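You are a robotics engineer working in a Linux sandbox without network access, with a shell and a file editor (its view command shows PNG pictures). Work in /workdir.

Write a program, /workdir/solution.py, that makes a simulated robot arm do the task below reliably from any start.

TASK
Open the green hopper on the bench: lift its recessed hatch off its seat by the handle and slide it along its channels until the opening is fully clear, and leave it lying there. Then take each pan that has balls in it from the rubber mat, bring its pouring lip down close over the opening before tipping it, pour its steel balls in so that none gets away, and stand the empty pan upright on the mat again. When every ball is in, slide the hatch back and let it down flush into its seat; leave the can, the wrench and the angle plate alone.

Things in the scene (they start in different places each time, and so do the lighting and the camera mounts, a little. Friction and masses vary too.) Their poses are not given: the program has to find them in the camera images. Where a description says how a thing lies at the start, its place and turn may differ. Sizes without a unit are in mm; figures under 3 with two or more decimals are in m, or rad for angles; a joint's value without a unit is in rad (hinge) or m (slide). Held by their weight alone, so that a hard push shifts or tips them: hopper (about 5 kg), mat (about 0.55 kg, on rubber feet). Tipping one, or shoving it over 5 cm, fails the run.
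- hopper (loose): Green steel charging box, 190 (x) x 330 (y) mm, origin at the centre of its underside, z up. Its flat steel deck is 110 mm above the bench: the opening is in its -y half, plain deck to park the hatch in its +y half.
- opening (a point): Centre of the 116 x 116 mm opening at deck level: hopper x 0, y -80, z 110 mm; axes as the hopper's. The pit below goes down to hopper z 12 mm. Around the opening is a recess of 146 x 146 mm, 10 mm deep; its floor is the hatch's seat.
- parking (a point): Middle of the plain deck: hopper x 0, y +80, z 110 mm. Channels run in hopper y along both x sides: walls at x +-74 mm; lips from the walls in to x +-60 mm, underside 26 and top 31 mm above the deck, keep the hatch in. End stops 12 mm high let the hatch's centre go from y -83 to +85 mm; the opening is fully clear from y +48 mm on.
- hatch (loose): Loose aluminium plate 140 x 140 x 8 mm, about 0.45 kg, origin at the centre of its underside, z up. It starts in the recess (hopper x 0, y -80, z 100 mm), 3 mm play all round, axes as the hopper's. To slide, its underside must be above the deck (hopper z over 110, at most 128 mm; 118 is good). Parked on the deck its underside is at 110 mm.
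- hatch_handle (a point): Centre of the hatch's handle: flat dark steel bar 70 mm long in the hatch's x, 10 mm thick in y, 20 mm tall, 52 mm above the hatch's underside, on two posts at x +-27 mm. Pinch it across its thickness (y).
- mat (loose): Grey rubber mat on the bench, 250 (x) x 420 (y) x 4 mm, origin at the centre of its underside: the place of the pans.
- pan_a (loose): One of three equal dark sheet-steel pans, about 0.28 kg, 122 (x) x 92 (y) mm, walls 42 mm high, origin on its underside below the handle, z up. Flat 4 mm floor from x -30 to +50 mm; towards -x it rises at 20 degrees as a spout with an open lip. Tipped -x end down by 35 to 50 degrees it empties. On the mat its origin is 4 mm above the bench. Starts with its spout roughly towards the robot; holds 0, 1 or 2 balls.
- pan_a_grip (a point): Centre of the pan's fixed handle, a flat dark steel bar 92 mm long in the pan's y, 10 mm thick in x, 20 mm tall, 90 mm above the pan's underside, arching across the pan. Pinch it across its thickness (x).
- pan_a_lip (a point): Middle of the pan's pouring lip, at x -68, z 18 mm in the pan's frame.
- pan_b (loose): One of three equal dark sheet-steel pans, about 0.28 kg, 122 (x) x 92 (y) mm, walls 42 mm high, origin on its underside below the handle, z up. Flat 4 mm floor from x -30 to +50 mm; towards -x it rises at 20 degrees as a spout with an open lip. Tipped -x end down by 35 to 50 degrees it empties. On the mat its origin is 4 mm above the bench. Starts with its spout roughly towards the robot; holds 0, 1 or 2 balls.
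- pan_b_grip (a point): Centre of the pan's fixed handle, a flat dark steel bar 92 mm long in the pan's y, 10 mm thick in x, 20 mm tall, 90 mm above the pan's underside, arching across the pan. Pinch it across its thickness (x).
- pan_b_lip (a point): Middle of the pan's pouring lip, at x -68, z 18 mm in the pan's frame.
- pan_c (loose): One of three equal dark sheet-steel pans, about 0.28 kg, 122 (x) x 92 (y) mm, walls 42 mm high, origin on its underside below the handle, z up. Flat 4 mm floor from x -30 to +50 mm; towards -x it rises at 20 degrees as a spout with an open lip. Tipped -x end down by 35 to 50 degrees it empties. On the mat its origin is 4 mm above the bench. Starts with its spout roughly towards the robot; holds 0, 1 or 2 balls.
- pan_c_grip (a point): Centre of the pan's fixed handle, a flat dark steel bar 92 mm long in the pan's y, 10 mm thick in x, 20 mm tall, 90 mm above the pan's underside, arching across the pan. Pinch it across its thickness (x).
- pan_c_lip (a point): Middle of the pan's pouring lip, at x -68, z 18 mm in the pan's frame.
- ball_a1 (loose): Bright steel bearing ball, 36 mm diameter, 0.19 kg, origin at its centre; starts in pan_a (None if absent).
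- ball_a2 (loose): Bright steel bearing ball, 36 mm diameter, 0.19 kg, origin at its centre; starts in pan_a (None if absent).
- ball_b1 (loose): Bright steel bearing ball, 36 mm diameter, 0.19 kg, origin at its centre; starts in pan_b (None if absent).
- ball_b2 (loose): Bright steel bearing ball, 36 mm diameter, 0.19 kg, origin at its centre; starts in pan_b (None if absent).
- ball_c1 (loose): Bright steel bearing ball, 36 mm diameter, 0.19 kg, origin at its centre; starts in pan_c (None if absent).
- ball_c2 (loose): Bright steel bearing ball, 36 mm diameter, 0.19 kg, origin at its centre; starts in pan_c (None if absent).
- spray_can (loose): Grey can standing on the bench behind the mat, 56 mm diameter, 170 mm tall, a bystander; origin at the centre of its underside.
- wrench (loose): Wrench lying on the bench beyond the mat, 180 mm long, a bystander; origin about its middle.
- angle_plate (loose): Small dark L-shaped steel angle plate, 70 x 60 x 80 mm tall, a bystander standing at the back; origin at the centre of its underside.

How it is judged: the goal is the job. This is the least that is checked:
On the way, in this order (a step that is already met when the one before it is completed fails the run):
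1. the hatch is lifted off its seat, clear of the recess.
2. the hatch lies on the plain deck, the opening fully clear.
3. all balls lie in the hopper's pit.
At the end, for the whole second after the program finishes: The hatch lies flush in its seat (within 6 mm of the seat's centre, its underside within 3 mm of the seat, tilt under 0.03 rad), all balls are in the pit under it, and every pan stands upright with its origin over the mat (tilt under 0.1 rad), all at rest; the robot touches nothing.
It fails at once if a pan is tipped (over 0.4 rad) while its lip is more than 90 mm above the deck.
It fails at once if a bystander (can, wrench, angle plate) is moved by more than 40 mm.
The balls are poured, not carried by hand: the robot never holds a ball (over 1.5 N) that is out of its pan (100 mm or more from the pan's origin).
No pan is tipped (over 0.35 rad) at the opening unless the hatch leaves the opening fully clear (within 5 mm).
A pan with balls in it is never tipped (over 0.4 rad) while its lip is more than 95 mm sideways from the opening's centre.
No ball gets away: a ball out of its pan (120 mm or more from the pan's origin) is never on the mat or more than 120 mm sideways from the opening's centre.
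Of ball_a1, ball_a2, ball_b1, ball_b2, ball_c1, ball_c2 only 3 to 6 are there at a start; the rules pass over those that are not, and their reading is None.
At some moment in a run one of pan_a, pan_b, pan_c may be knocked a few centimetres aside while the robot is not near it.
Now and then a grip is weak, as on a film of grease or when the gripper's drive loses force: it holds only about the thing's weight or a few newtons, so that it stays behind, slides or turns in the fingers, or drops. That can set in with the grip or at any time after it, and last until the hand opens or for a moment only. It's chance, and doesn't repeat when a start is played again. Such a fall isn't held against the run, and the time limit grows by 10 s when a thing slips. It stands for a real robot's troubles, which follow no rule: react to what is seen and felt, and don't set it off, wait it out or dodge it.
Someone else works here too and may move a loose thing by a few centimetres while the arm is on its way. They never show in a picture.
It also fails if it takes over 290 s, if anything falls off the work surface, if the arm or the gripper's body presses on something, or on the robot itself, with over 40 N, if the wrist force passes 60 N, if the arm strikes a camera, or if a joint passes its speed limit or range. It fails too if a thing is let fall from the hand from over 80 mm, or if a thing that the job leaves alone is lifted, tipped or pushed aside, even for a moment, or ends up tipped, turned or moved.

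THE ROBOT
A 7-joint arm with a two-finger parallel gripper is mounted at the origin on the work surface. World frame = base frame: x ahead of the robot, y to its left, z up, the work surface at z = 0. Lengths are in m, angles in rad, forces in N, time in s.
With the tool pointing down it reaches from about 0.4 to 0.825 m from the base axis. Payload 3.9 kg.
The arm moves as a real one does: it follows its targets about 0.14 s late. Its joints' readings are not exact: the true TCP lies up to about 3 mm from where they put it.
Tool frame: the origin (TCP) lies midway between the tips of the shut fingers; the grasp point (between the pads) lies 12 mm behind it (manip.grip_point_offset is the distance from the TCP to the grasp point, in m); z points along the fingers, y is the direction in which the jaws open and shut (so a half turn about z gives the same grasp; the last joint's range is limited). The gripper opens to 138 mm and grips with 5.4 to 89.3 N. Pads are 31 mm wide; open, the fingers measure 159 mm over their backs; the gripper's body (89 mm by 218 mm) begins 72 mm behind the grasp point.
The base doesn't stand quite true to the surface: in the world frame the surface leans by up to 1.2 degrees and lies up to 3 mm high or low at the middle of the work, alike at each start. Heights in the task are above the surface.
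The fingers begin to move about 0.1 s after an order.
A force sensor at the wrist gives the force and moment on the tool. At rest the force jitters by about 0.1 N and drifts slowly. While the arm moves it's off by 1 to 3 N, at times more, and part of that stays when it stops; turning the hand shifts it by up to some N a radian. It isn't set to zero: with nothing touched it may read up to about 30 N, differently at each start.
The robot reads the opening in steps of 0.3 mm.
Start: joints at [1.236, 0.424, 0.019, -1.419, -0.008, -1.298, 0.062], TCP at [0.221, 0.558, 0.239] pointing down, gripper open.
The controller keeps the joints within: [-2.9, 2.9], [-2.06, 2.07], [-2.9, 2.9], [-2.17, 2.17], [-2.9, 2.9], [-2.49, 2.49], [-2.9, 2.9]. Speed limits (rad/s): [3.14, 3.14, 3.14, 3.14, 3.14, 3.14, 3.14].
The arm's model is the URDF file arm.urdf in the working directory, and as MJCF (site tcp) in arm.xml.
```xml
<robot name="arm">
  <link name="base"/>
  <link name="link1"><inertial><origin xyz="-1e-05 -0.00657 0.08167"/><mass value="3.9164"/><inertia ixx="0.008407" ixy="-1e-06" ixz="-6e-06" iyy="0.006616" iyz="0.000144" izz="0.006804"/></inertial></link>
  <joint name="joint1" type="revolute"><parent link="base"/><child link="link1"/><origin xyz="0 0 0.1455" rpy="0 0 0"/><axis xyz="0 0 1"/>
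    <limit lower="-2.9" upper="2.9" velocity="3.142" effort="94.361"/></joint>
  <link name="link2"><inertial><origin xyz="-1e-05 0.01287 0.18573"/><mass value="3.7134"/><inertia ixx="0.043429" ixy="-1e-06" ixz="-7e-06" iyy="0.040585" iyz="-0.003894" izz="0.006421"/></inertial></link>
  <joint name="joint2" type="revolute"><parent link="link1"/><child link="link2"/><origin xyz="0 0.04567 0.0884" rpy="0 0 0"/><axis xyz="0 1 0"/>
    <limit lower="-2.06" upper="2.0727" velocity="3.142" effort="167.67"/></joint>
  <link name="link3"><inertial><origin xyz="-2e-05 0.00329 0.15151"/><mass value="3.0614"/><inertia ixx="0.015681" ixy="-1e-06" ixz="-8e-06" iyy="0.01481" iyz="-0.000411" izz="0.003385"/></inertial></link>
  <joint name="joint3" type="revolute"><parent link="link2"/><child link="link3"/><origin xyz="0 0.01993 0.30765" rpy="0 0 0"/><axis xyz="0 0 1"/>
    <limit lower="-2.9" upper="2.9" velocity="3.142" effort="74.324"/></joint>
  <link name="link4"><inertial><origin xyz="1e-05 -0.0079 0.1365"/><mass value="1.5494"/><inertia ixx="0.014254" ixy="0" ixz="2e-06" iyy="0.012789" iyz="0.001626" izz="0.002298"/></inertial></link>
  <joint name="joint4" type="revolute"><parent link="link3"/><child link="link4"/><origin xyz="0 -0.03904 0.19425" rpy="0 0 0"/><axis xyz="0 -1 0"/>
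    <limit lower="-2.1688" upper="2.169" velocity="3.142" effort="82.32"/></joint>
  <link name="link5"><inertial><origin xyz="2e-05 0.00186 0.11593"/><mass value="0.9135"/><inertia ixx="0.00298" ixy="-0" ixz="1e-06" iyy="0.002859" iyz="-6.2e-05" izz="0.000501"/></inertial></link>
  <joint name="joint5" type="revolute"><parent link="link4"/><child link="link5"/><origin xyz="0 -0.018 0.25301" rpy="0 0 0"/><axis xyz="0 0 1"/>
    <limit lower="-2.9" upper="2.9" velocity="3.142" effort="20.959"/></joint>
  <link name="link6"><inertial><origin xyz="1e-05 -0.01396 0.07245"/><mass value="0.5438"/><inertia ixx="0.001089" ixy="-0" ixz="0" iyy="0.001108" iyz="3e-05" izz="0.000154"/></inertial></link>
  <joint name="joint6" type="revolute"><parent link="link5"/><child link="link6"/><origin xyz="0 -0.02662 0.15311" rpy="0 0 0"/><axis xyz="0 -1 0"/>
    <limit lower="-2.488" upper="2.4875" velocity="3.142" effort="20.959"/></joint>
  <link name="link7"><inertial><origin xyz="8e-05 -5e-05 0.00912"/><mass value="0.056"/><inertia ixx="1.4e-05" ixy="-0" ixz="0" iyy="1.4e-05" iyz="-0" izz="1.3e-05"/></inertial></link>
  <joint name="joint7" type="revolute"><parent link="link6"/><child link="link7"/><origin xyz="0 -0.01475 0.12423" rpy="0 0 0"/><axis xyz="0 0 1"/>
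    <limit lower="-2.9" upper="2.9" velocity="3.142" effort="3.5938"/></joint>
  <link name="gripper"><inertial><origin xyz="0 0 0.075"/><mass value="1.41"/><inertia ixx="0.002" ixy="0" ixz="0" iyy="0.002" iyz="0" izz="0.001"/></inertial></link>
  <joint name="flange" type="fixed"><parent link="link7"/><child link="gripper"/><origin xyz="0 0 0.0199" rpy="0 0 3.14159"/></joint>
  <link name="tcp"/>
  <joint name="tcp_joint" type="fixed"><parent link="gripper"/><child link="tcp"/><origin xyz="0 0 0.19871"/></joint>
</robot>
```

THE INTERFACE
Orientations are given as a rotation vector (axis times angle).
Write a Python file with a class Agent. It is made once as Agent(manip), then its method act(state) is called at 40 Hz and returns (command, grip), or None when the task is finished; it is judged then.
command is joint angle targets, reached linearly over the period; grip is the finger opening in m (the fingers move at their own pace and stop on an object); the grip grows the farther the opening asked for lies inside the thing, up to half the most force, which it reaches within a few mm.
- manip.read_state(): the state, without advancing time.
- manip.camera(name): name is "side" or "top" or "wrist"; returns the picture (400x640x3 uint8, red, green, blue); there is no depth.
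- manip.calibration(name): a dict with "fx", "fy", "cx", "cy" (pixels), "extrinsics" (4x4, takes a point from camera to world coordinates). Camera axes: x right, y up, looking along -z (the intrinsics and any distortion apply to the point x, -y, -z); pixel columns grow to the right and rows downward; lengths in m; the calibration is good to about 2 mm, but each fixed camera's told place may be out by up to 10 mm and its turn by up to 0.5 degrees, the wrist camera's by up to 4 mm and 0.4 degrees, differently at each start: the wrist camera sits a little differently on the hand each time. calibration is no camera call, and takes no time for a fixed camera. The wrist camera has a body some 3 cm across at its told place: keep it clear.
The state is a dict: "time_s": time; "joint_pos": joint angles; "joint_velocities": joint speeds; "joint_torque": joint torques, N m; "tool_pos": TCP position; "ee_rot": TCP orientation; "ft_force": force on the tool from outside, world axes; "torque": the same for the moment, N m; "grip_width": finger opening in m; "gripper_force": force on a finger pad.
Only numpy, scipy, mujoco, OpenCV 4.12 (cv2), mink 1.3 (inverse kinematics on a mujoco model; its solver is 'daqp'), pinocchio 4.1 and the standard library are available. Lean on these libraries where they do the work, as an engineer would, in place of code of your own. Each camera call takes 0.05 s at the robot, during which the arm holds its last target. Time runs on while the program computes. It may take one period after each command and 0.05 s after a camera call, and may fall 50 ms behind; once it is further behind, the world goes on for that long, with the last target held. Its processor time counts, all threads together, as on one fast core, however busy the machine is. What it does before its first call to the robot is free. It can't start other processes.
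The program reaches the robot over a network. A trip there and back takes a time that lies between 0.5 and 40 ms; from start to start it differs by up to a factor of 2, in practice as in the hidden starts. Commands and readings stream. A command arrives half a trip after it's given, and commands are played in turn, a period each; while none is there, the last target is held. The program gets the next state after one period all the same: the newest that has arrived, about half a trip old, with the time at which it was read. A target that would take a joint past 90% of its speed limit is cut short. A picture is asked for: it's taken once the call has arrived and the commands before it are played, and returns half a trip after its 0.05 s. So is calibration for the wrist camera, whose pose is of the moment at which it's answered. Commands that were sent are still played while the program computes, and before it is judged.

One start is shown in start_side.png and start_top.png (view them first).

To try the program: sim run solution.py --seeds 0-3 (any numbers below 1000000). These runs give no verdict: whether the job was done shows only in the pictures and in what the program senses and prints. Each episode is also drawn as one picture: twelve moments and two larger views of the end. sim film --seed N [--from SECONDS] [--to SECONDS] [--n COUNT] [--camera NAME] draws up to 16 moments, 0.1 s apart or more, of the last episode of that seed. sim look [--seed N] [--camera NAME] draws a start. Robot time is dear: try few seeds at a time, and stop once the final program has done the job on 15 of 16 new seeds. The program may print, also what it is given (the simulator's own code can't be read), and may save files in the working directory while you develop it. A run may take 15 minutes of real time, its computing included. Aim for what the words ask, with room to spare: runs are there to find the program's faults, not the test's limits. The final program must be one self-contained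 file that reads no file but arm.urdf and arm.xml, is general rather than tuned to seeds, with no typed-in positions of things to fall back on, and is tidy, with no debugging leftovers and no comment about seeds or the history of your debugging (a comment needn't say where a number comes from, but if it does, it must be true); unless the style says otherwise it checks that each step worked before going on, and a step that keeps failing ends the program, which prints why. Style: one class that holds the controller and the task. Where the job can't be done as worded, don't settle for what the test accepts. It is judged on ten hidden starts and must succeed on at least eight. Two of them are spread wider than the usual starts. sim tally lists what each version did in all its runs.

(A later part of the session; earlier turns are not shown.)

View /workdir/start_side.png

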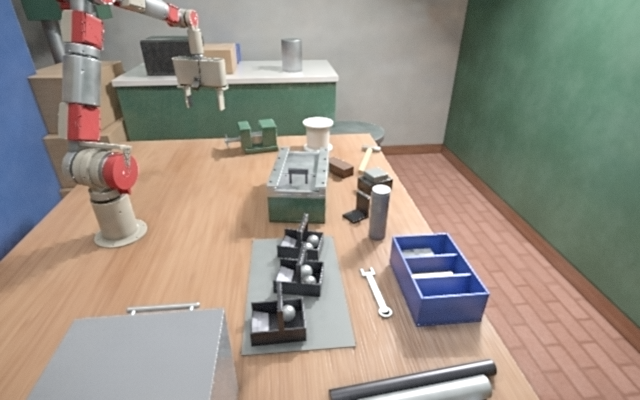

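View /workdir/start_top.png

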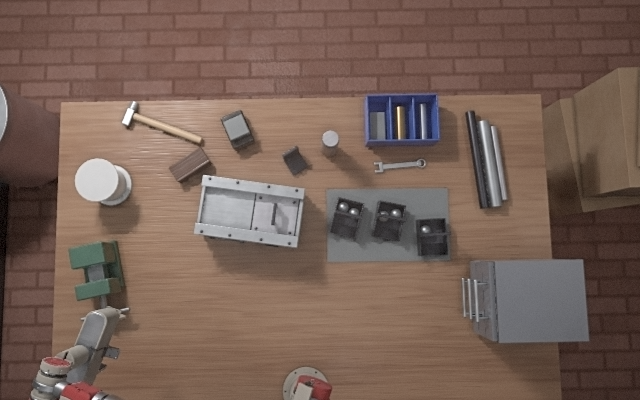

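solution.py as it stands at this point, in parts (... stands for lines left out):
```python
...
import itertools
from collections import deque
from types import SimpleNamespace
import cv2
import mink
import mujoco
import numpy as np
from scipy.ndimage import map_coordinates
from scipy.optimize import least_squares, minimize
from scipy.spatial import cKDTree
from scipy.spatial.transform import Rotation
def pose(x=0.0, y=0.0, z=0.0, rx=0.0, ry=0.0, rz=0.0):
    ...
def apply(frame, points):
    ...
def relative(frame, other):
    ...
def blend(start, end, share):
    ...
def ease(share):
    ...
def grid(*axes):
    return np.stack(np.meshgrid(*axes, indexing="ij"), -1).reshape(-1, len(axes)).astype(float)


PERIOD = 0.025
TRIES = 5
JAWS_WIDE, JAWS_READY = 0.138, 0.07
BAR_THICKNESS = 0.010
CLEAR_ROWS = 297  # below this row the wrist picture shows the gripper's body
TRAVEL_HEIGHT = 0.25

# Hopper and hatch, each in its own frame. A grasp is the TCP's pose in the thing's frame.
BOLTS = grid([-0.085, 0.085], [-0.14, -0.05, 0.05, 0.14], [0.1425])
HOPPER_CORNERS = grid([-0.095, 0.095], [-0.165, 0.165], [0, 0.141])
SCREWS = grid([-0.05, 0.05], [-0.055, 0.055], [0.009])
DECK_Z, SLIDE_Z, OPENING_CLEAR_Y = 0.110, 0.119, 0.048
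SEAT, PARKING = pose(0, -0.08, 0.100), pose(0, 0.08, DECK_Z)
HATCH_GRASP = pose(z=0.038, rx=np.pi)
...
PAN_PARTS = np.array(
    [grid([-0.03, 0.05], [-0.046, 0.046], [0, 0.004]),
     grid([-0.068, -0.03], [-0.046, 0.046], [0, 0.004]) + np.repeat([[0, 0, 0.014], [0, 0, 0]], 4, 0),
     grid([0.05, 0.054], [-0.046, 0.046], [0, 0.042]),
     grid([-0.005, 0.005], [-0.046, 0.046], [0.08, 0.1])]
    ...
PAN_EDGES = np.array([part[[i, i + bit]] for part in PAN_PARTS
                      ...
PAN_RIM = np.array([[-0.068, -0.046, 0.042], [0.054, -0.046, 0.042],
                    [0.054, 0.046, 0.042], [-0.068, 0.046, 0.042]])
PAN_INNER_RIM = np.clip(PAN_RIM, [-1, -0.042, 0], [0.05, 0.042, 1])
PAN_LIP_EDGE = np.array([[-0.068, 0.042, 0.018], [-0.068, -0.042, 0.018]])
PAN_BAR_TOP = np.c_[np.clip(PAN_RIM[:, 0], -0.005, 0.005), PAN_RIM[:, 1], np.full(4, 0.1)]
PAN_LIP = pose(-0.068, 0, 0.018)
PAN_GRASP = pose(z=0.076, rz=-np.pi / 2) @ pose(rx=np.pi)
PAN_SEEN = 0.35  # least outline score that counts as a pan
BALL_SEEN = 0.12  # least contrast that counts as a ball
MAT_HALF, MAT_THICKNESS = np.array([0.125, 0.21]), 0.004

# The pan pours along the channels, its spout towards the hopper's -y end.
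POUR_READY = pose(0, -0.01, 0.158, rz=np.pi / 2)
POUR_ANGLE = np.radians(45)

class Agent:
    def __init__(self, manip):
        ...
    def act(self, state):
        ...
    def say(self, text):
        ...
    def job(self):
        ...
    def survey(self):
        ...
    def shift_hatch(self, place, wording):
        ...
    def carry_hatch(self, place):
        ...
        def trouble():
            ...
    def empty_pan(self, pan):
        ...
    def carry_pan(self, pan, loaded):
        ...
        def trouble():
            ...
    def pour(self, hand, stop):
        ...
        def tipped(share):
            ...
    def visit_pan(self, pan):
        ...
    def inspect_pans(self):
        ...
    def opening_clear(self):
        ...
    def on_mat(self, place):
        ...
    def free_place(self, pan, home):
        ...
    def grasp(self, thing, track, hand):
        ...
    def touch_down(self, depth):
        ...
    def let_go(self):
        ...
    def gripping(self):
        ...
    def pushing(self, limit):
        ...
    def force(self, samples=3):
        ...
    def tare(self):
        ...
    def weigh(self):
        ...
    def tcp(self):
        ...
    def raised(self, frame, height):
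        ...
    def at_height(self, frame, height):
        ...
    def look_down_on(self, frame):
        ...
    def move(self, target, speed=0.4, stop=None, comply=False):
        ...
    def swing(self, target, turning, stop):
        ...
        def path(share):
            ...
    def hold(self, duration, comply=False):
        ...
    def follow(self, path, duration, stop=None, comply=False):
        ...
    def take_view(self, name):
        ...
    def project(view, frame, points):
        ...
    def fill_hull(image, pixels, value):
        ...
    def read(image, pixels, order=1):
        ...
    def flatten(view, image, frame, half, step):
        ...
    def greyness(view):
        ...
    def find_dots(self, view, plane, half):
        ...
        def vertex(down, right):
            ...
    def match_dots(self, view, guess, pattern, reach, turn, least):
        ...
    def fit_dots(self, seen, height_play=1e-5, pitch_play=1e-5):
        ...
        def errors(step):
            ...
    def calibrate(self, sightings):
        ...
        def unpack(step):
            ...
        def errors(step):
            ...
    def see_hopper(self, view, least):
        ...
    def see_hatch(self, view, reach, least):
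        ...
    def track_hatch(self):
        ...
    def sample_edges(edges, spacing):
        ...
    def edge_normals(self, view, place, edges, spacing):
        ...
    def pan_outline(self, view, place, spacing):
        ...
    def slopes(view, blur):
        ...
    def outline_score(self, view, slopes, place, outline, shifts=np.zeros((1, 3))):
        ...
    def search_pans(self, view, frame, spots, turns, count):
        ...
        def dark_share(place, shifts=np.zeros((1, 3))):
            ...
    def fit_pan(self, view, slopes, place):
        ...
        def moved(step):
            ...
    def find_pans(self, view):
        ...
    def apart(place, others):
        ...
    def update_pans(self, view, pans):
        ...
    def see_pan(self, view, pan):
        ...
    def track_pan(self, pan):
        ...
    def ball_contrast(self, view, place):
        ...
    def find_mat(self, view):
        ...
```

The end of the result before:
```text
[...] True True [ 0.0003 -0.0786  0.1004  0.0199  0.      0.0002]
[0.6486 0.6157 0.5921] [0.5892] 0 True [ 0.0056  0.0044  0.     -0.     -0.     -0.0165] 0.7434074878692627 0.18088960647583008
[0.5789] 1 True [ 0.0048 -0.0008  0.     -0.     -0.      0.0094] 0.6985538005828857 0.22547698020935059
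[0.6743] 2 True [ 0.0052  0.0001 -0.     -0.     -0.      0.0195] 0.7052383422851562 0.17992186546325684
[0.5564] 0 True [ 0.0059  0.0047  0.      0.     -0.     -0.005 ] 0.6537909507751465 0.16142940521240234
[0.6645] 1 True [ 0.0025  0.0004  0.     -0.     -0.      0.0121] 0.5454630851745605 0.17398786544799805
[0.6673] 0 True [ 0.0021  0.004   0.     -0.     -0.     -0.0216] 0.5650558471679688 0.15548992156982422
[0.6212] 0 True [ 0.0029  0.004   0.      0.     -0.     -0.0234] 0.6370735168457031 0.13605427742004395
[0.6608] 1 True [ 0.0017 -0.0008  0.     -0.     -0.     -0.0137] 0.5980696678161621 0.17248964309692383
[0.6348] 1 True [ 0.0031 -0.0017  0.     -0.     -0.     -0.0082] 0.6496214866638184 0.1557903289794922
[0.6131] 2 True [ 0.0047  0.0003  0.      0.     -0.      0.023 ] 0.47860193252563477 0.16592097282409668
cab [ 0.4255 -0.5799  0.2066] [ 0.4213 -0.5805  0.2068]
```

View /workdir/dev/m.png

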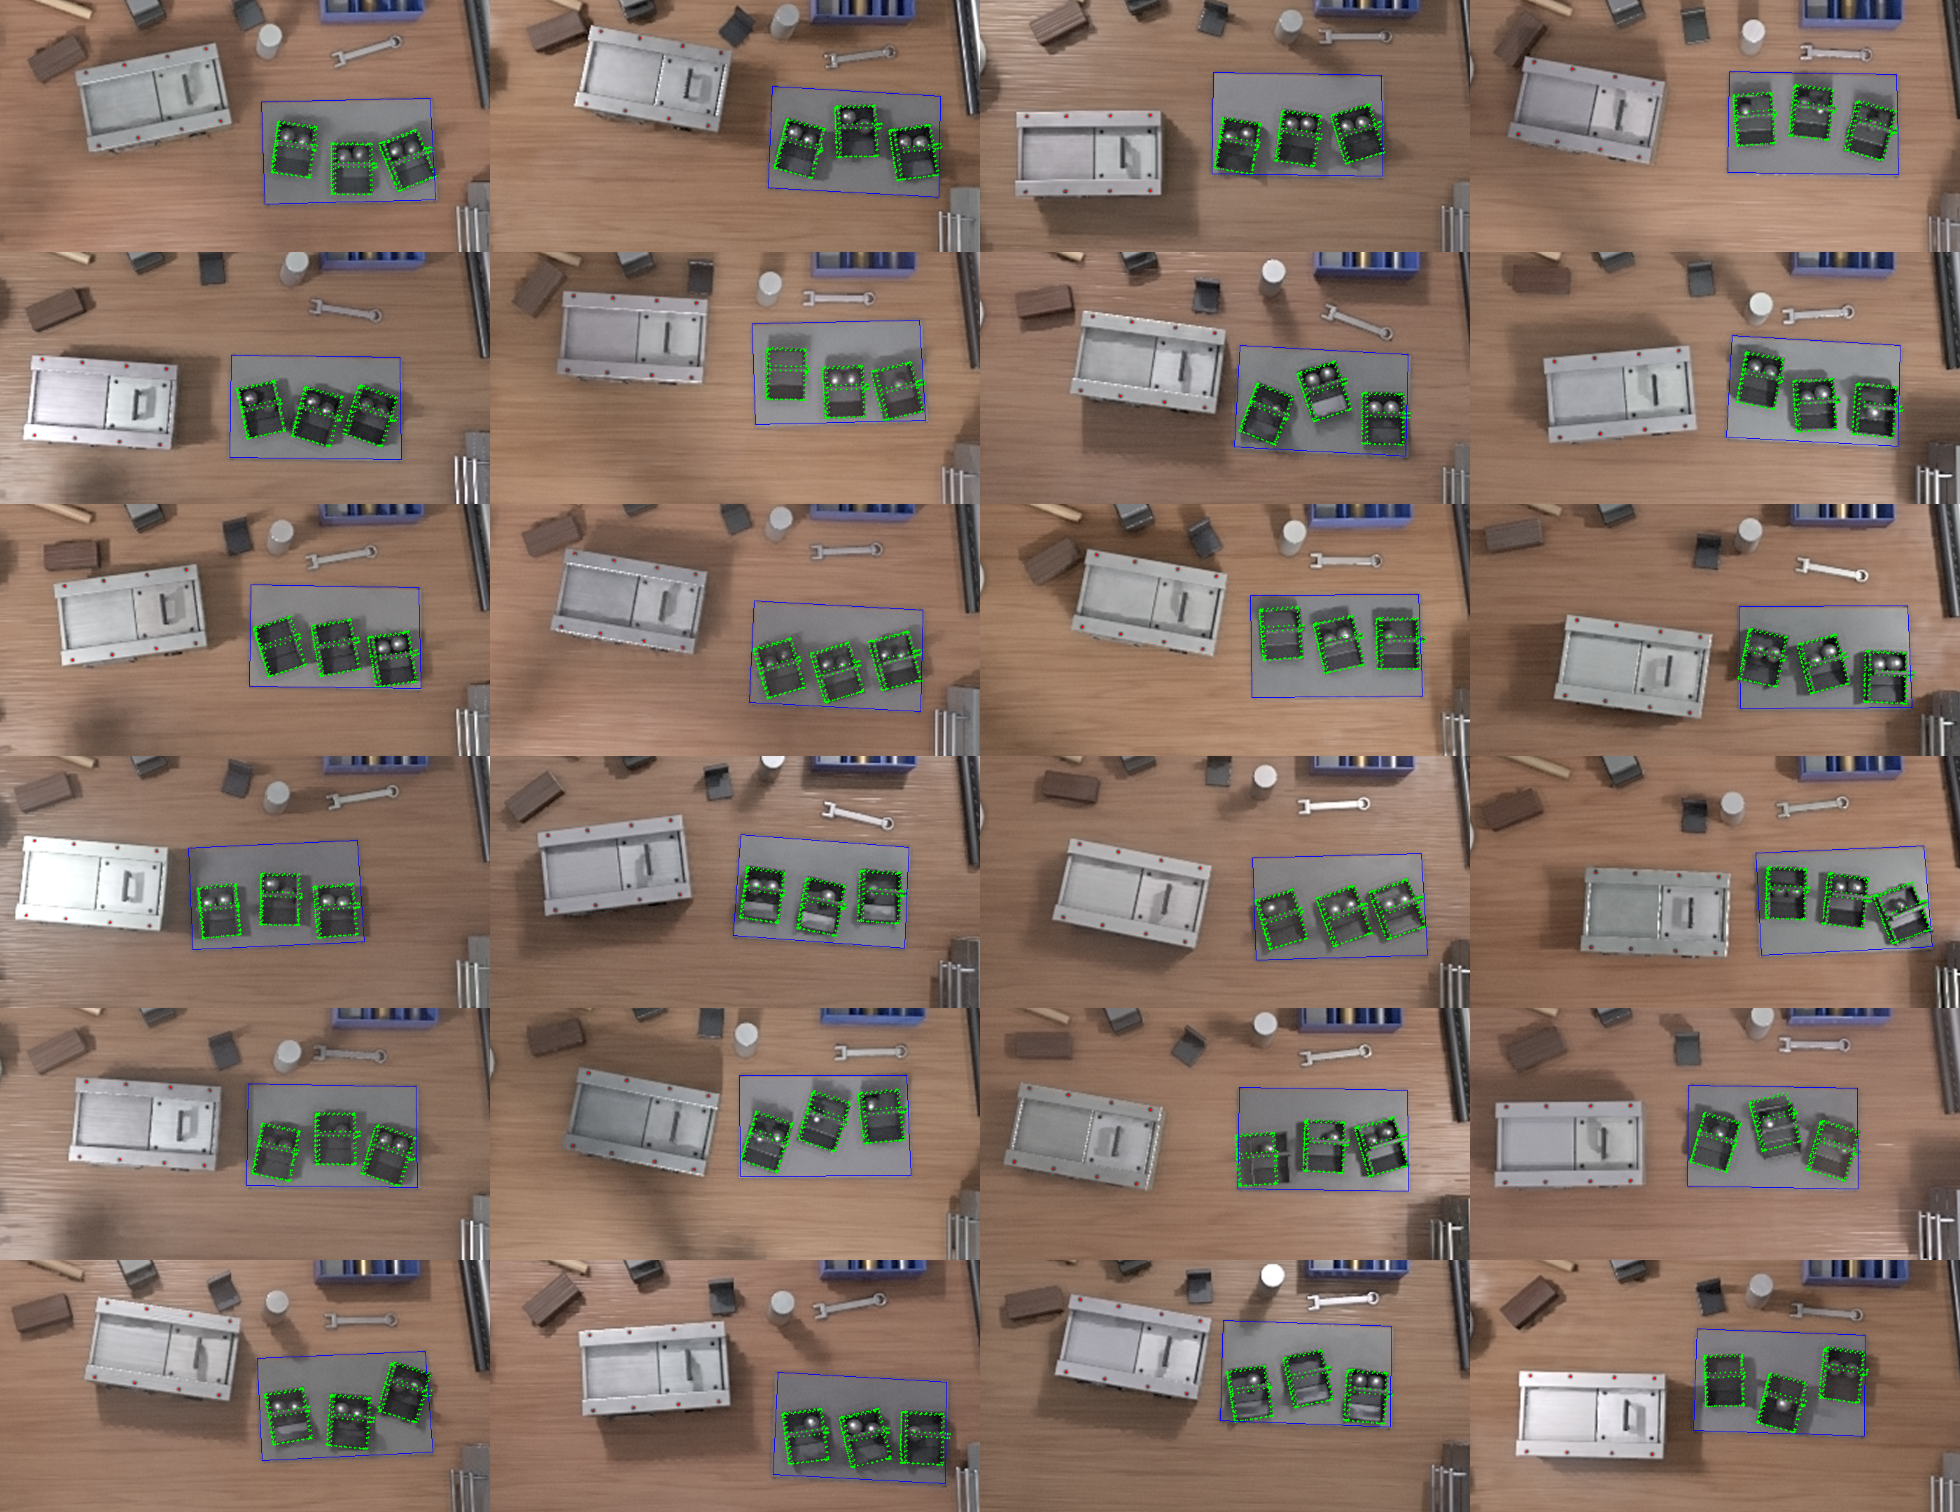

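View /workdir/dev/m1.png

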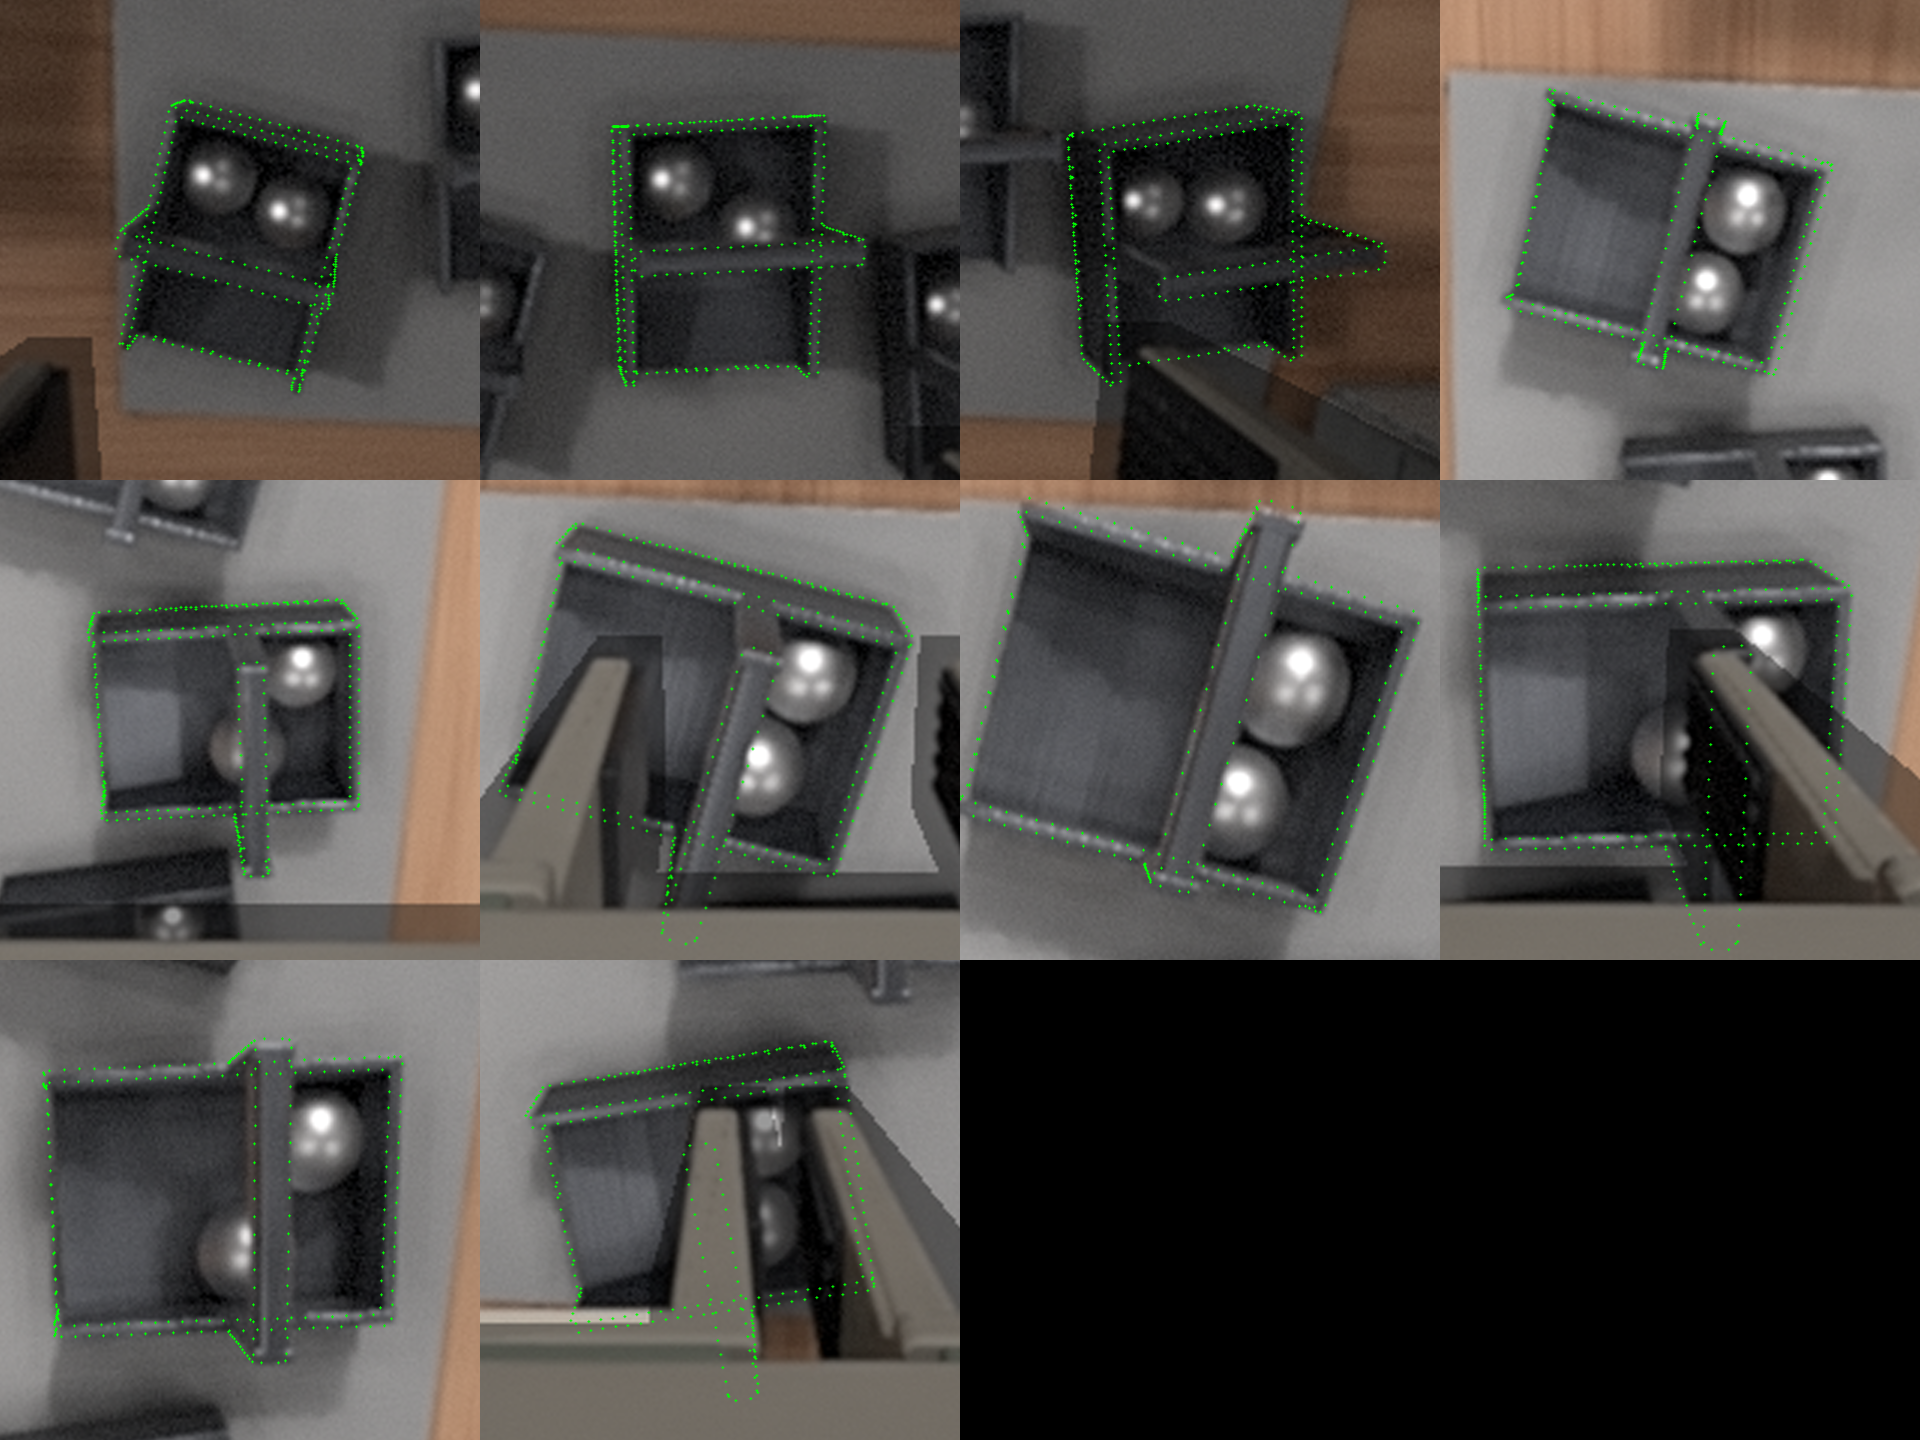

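```bash
cd /workdir; sed -i 's/CLEAR_ROWS = 297/CLEAR_ROWS = 292/; s/BALL_SEEN = 0.12/BALL_SEEN = 0.3/' solution.py; mkdir -p dev/log; cat > dev/tail.py <<'E'


import pickle, os, sys
np.set_printoptions(precision=1, suppress=True, linewidth=170)
Base = Agent
class Agent(Base):
    def __init__(s, m):
        s.T, s.V, s.txt = [], [], []
        super().__init__(m)
        s.tag = os.urandom(2).hex(); print('LOG', s.tag)
    def note(s, *a): s.txt.append('%6.1f v%d ' % (s.state['time_s'], len(s.V)-1) + ' '.join(map(str, a)))
    def say(s, t): s.note('##', t); super().say(t)
    def take_view(s, n):
        v = super().take_view(n)
        s.V.append(dict(name=n, picture=v.picture, clear=v.clear, lens=v.lens, camera=v.camera, st=s.state, hopper=s.hopper, hatch=s.hatch, mat=s.mat, bench=s.bench, pans=[p.pose for p in s.pans], fit=[]))
        return v
    def calibrate(s, x):
        super().calibrate(x); s.note('cal', [len(k.points) for k in x], *[relative(np.eye(4), e)*1000 for e in (s.bench, s.mount_error['wrist'])])
    def see_hopper(s, v, *a, **k):
        h = s.hopper; r = super().see_hopper(v, *a, **k); s.note('hopper', r, relative(h, s.hopper)*1000); return r
    def see_hatch(s, v, *a, **k):
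        r = super().see_hatch(v, *a, **k); s.note('hatch', r, relative(s.hopper, s.hatch)*1000); return r
    def search_pans(s, v, f, *a, **k):
        r = super().search_pans(v, f, *a, **k); s.V[-1]['fit'] += r[:1] if v.name == 'wrist' else r
        if r: s.note('pan', v.name, [round(float(x[1]), 2) for x in r], relative(f, r[0][0])*1000)
        return r
    def ball_contrast(s, *a):
        r = super().ball_contrast(*a); s.note('ball %.2f' % r); s.V[-1]['ball'] = r; return r
    def weigh(s, *a):
        r = yield from super().weigh(*a); s.note('weight %.2f' % r, s.force()); return r
    def touch_down(s, *a, **k):
        g = s.goal; r = yield from super().touch_down(*a, **k); s.note('touch', r, relative(g, s.goal)*1000); return r
    def act(s, st):
        r = super().act(st)
        g, names = s.steps, []
        while g is not None: names.append(g.__name__); g = g.gi_yieldfrom
        s.names = names
        s.T.append((st, s.goal, s.jaws, s.force_zero, '/'.join(names[1:-1])))
        if r is None:
            pickle.dump((s.T, s.V), open(f'dev/log/{s.tag}.pkl', 'wb')); open(f'dev/log/{s.tag}.txt', 'w').write('\n'.join(s.txt)+'\n')
        return r
E
cat solution.py dev/tail.py > logged.py; sim run logged.py --seeds 6; cat dev/log/*.txt
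```

```text
seed 6: ran (105.2 s, 3.75 s of it while the program computed)
  peaks (forces smoothed over 0.04 s; joint_speed as a share of its limit): {'wrist_N': 10.27, 'joint_speed': 0.58}; upsets: ['pan_a knocked at 21.1 s']
  printed:
    LOG 7355
      25.1 s  the hatch is parked
      27.4 s  pan 1 stands empty on the mat
      46.1 s  pan 2 poured: 6.5 N before, 3.1 N after
      46.1 s  pan 3 has moved by 26 mm
      55.3 s  pan 2 stands empty on the mat
      74.2 s  pan 3 poured: 5.1 N before, 3.5 N after
      83.5 s  pan 3 stands empty on the mat
     103.5 s  the hatch is flush in its seat
     103.5 s  done
seed 6 drawn, picture: /workdir/pics/film_4_6.png
1 run
   9.1 v3 cal [8, 6, 6, 7] [  0.1  -0.   -7.6  -5.1 -14.2  -0. ] [-1.5 -0.3 -0.3  2.9 -5.4 -0.8]
   9.1 v3 pan top [0.61, 0.6, 0.6, 0.47, 0.45, 0.44, 0.39, 0.38] [-41.6  -6.5   0.   -0.   -0.    7. ]
  10.9 v4 hopper True [ 0.2 -1.   0.   0.  -0.  -2.5]
  10.9 v4 hatch True [  0.8 -80.  101.3   0.2   0.    1. ]
  12.2 v5 hopper True [-0.7  1.  -0.   0.   0.  -0.3]
  12.2 v5 hatch True [  1.1 -80.3 101.3   0.2   0.    3.5]
  14.2 v6 hopper True [ 0.1  0.1 -0.   0.   0.  -0.7]
  14.2 v6 hatch True [  1.3 -80.2 101.3   0.2   0.    3.9]
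  17.2 v6 weight 5.87 [ 0.   0.1 -5.9]
  21.3 v6 weight 5.85 [ 0.1 -0.  -5.8]
  21.3 v7 hopper True [ 0.3 -0.5 -0.   0.   0.   5.8]
  21.3 v7 hatch True [  0.4  80.4 119.1  -0.7  -0.4  -1.9]
  22.7 v7 touch True [ 0.4  0.2  7.8  0.   1.6 -0.7]
  25.1 v8 hopper True [-0.4  1.7 -0.   0.   0.   0.2]
  25.1 v8 hatch True [  0.4  80.3 110.9   2.7   0.    0.3]
  25.1 v8 ## the hatch is parked
  27.4 v9 pan wrist [0.63, 0.42] [-3.9  1.5  0.   0.  -0.  10.6]
  27.4 v9 ball 0.14
  27.4 v9 ## pan 1 stands empty on the mat
  28.9 v10 pan wrist [0.59, 0.44] [-2.8 -2.   0.  -0.   0.  -1.2]
  28.9 v10 ball 0.52
  30.4 v11 pan wrist [0.47, 0.44] [  0.2  -1.2  -0.   -0.    0.  -28.9]
  32.4 v12 pan wrist [0.45, 0.41] [ 1.2  3.  -0.  -0.  -0.  12.7]
  35.1 v12 weight 6.48 [ 0.3  0.  -6.6]
  39.0 v13 hopper True [ 1.  -2.6 -0.   0.   0.  -3.2]
  39.0 v13 hatch True [  0.4  80.2 110.9   2.7  -0.    2.6]
  46.1 v13 weight 3.13 [ 0.7  0.7 -3.1]
  46.1 v13 ## pan 2 poured: 6.5 N before, 3.1 N after
  46.1 v14 pan top [0.62, 0.6, 0.6, 0.6, 0.5, 0.46, 0.39, 0.39] [  6.  131.3   0.    0.   -0.  -43. ]
  46.1 v14 ## pan 3 has moved by 26 mm
  52.8 v14 touch True [ 0.2 -0.   8.   0.   0.5  0.3]
  55.3 v15 pan wrist [0.6, 0.38] [ 0.4  0.5  0.   0.  -0.   4.9]
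  55.3 v15 ball 0.16
  55.3 v15 ## pan 2 stands empty on the mat
  56.7 v16 pan wrist [0.59, 0.46] [-5.2 -0.9  0.  -0.   0.  -0.3]
  56.7 v16 ball 0.30
  58.1 v17 pan wrist [0.57, 0.48] [ 3.7  3.5  0.   0.   0.  -0.6]
  60.3 v18 pan wrist [0.6, 0.49] [-1.  -0.7  0.  -0.  -0.   2.7]
  63.0 v18 weight 5.15 [-0.6  0.1 -5.2]
  67.0 v19 hopper True [-0.   0.2 -0.   0.   0.   0.3]
  67.0 v19 hatch True [  0.4  80.7 110.9   2.7  -0.    3.9]
  74.2 v19 weight 3.51 [ 0.4  0.8 -3.5]
  74.2 v19 ## pan 3 poured: 5.1 N before, 3.5 N after
  74.2 v20 pan top [0.61, 0.58, 0.5, 0.43, 0.39, 0.38, 0.36, 0.33] [  5.7 131.5   0.    0.   -0.  -43.2]
  81.1 v20 touch True [-0.1 -0.3  8.   0.4  0.1 -0.5]
  83.5 v21 pan wrist [0.6, 0.38] [ 1.5  1.1  0.   0.  -0.   7.1]
  83.5 v21 ball 0.19
  83.5 v21 ## pan 3 stands empty on the mat
  87.5 v22 pan top [0.62, 0.6, 0.57, 0.56, 0.48, 0.42, 0.37, 0.36] [  6.2 131.3   0.    0.   -0.  -35. ]
  88.9 v23 hopper True [-0.3  0.9 -0.  -0.   0.   3.8]
  88.9 v23 hatch True [  0.5  81.5 110.8  -1.9  -0.    6.3]
  90.1 v24 hopper True [ 0.2 -0.6 -0.   0.   0.  -2. ]
  90.1 v24 hatch True [  0.4  81.6 110.8  -1.9  -0.    8.1]
  92.1 v25 hopper True [-0.5  0.5 -0.   0.   0.   2.3]
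  92.1 v25 hatch True [  0.9  81.5 110.8  -1.9  -0.    9.4]
  94.5 v25 weight 5.78 [ 0.  -0.2 -5.7]
  98.7 v25 weight 5.74 [-0.1 -0.  -5.8]
  98.7 v26 hopper True [ 0.1  0.3 -0.   0.   0.  -4.5]
  98.7 v26 hatch True [  0.4 -80.  119.    0.1   0.    7.3]
 101.2 v26 touch True [ 0.2  0.5 18.1 -0.2  0.8  0.2]
 103.5 v27 hopper True [-0.3  0.5  0.   0.  -0.  -0.2]
 103.5 v27 hatch True [  0.8 -80.5 101.1   1.8   0.    8. ]
 103.5 v27 ## the hatch is flush in its seat
 103.5 v27 ## done
```

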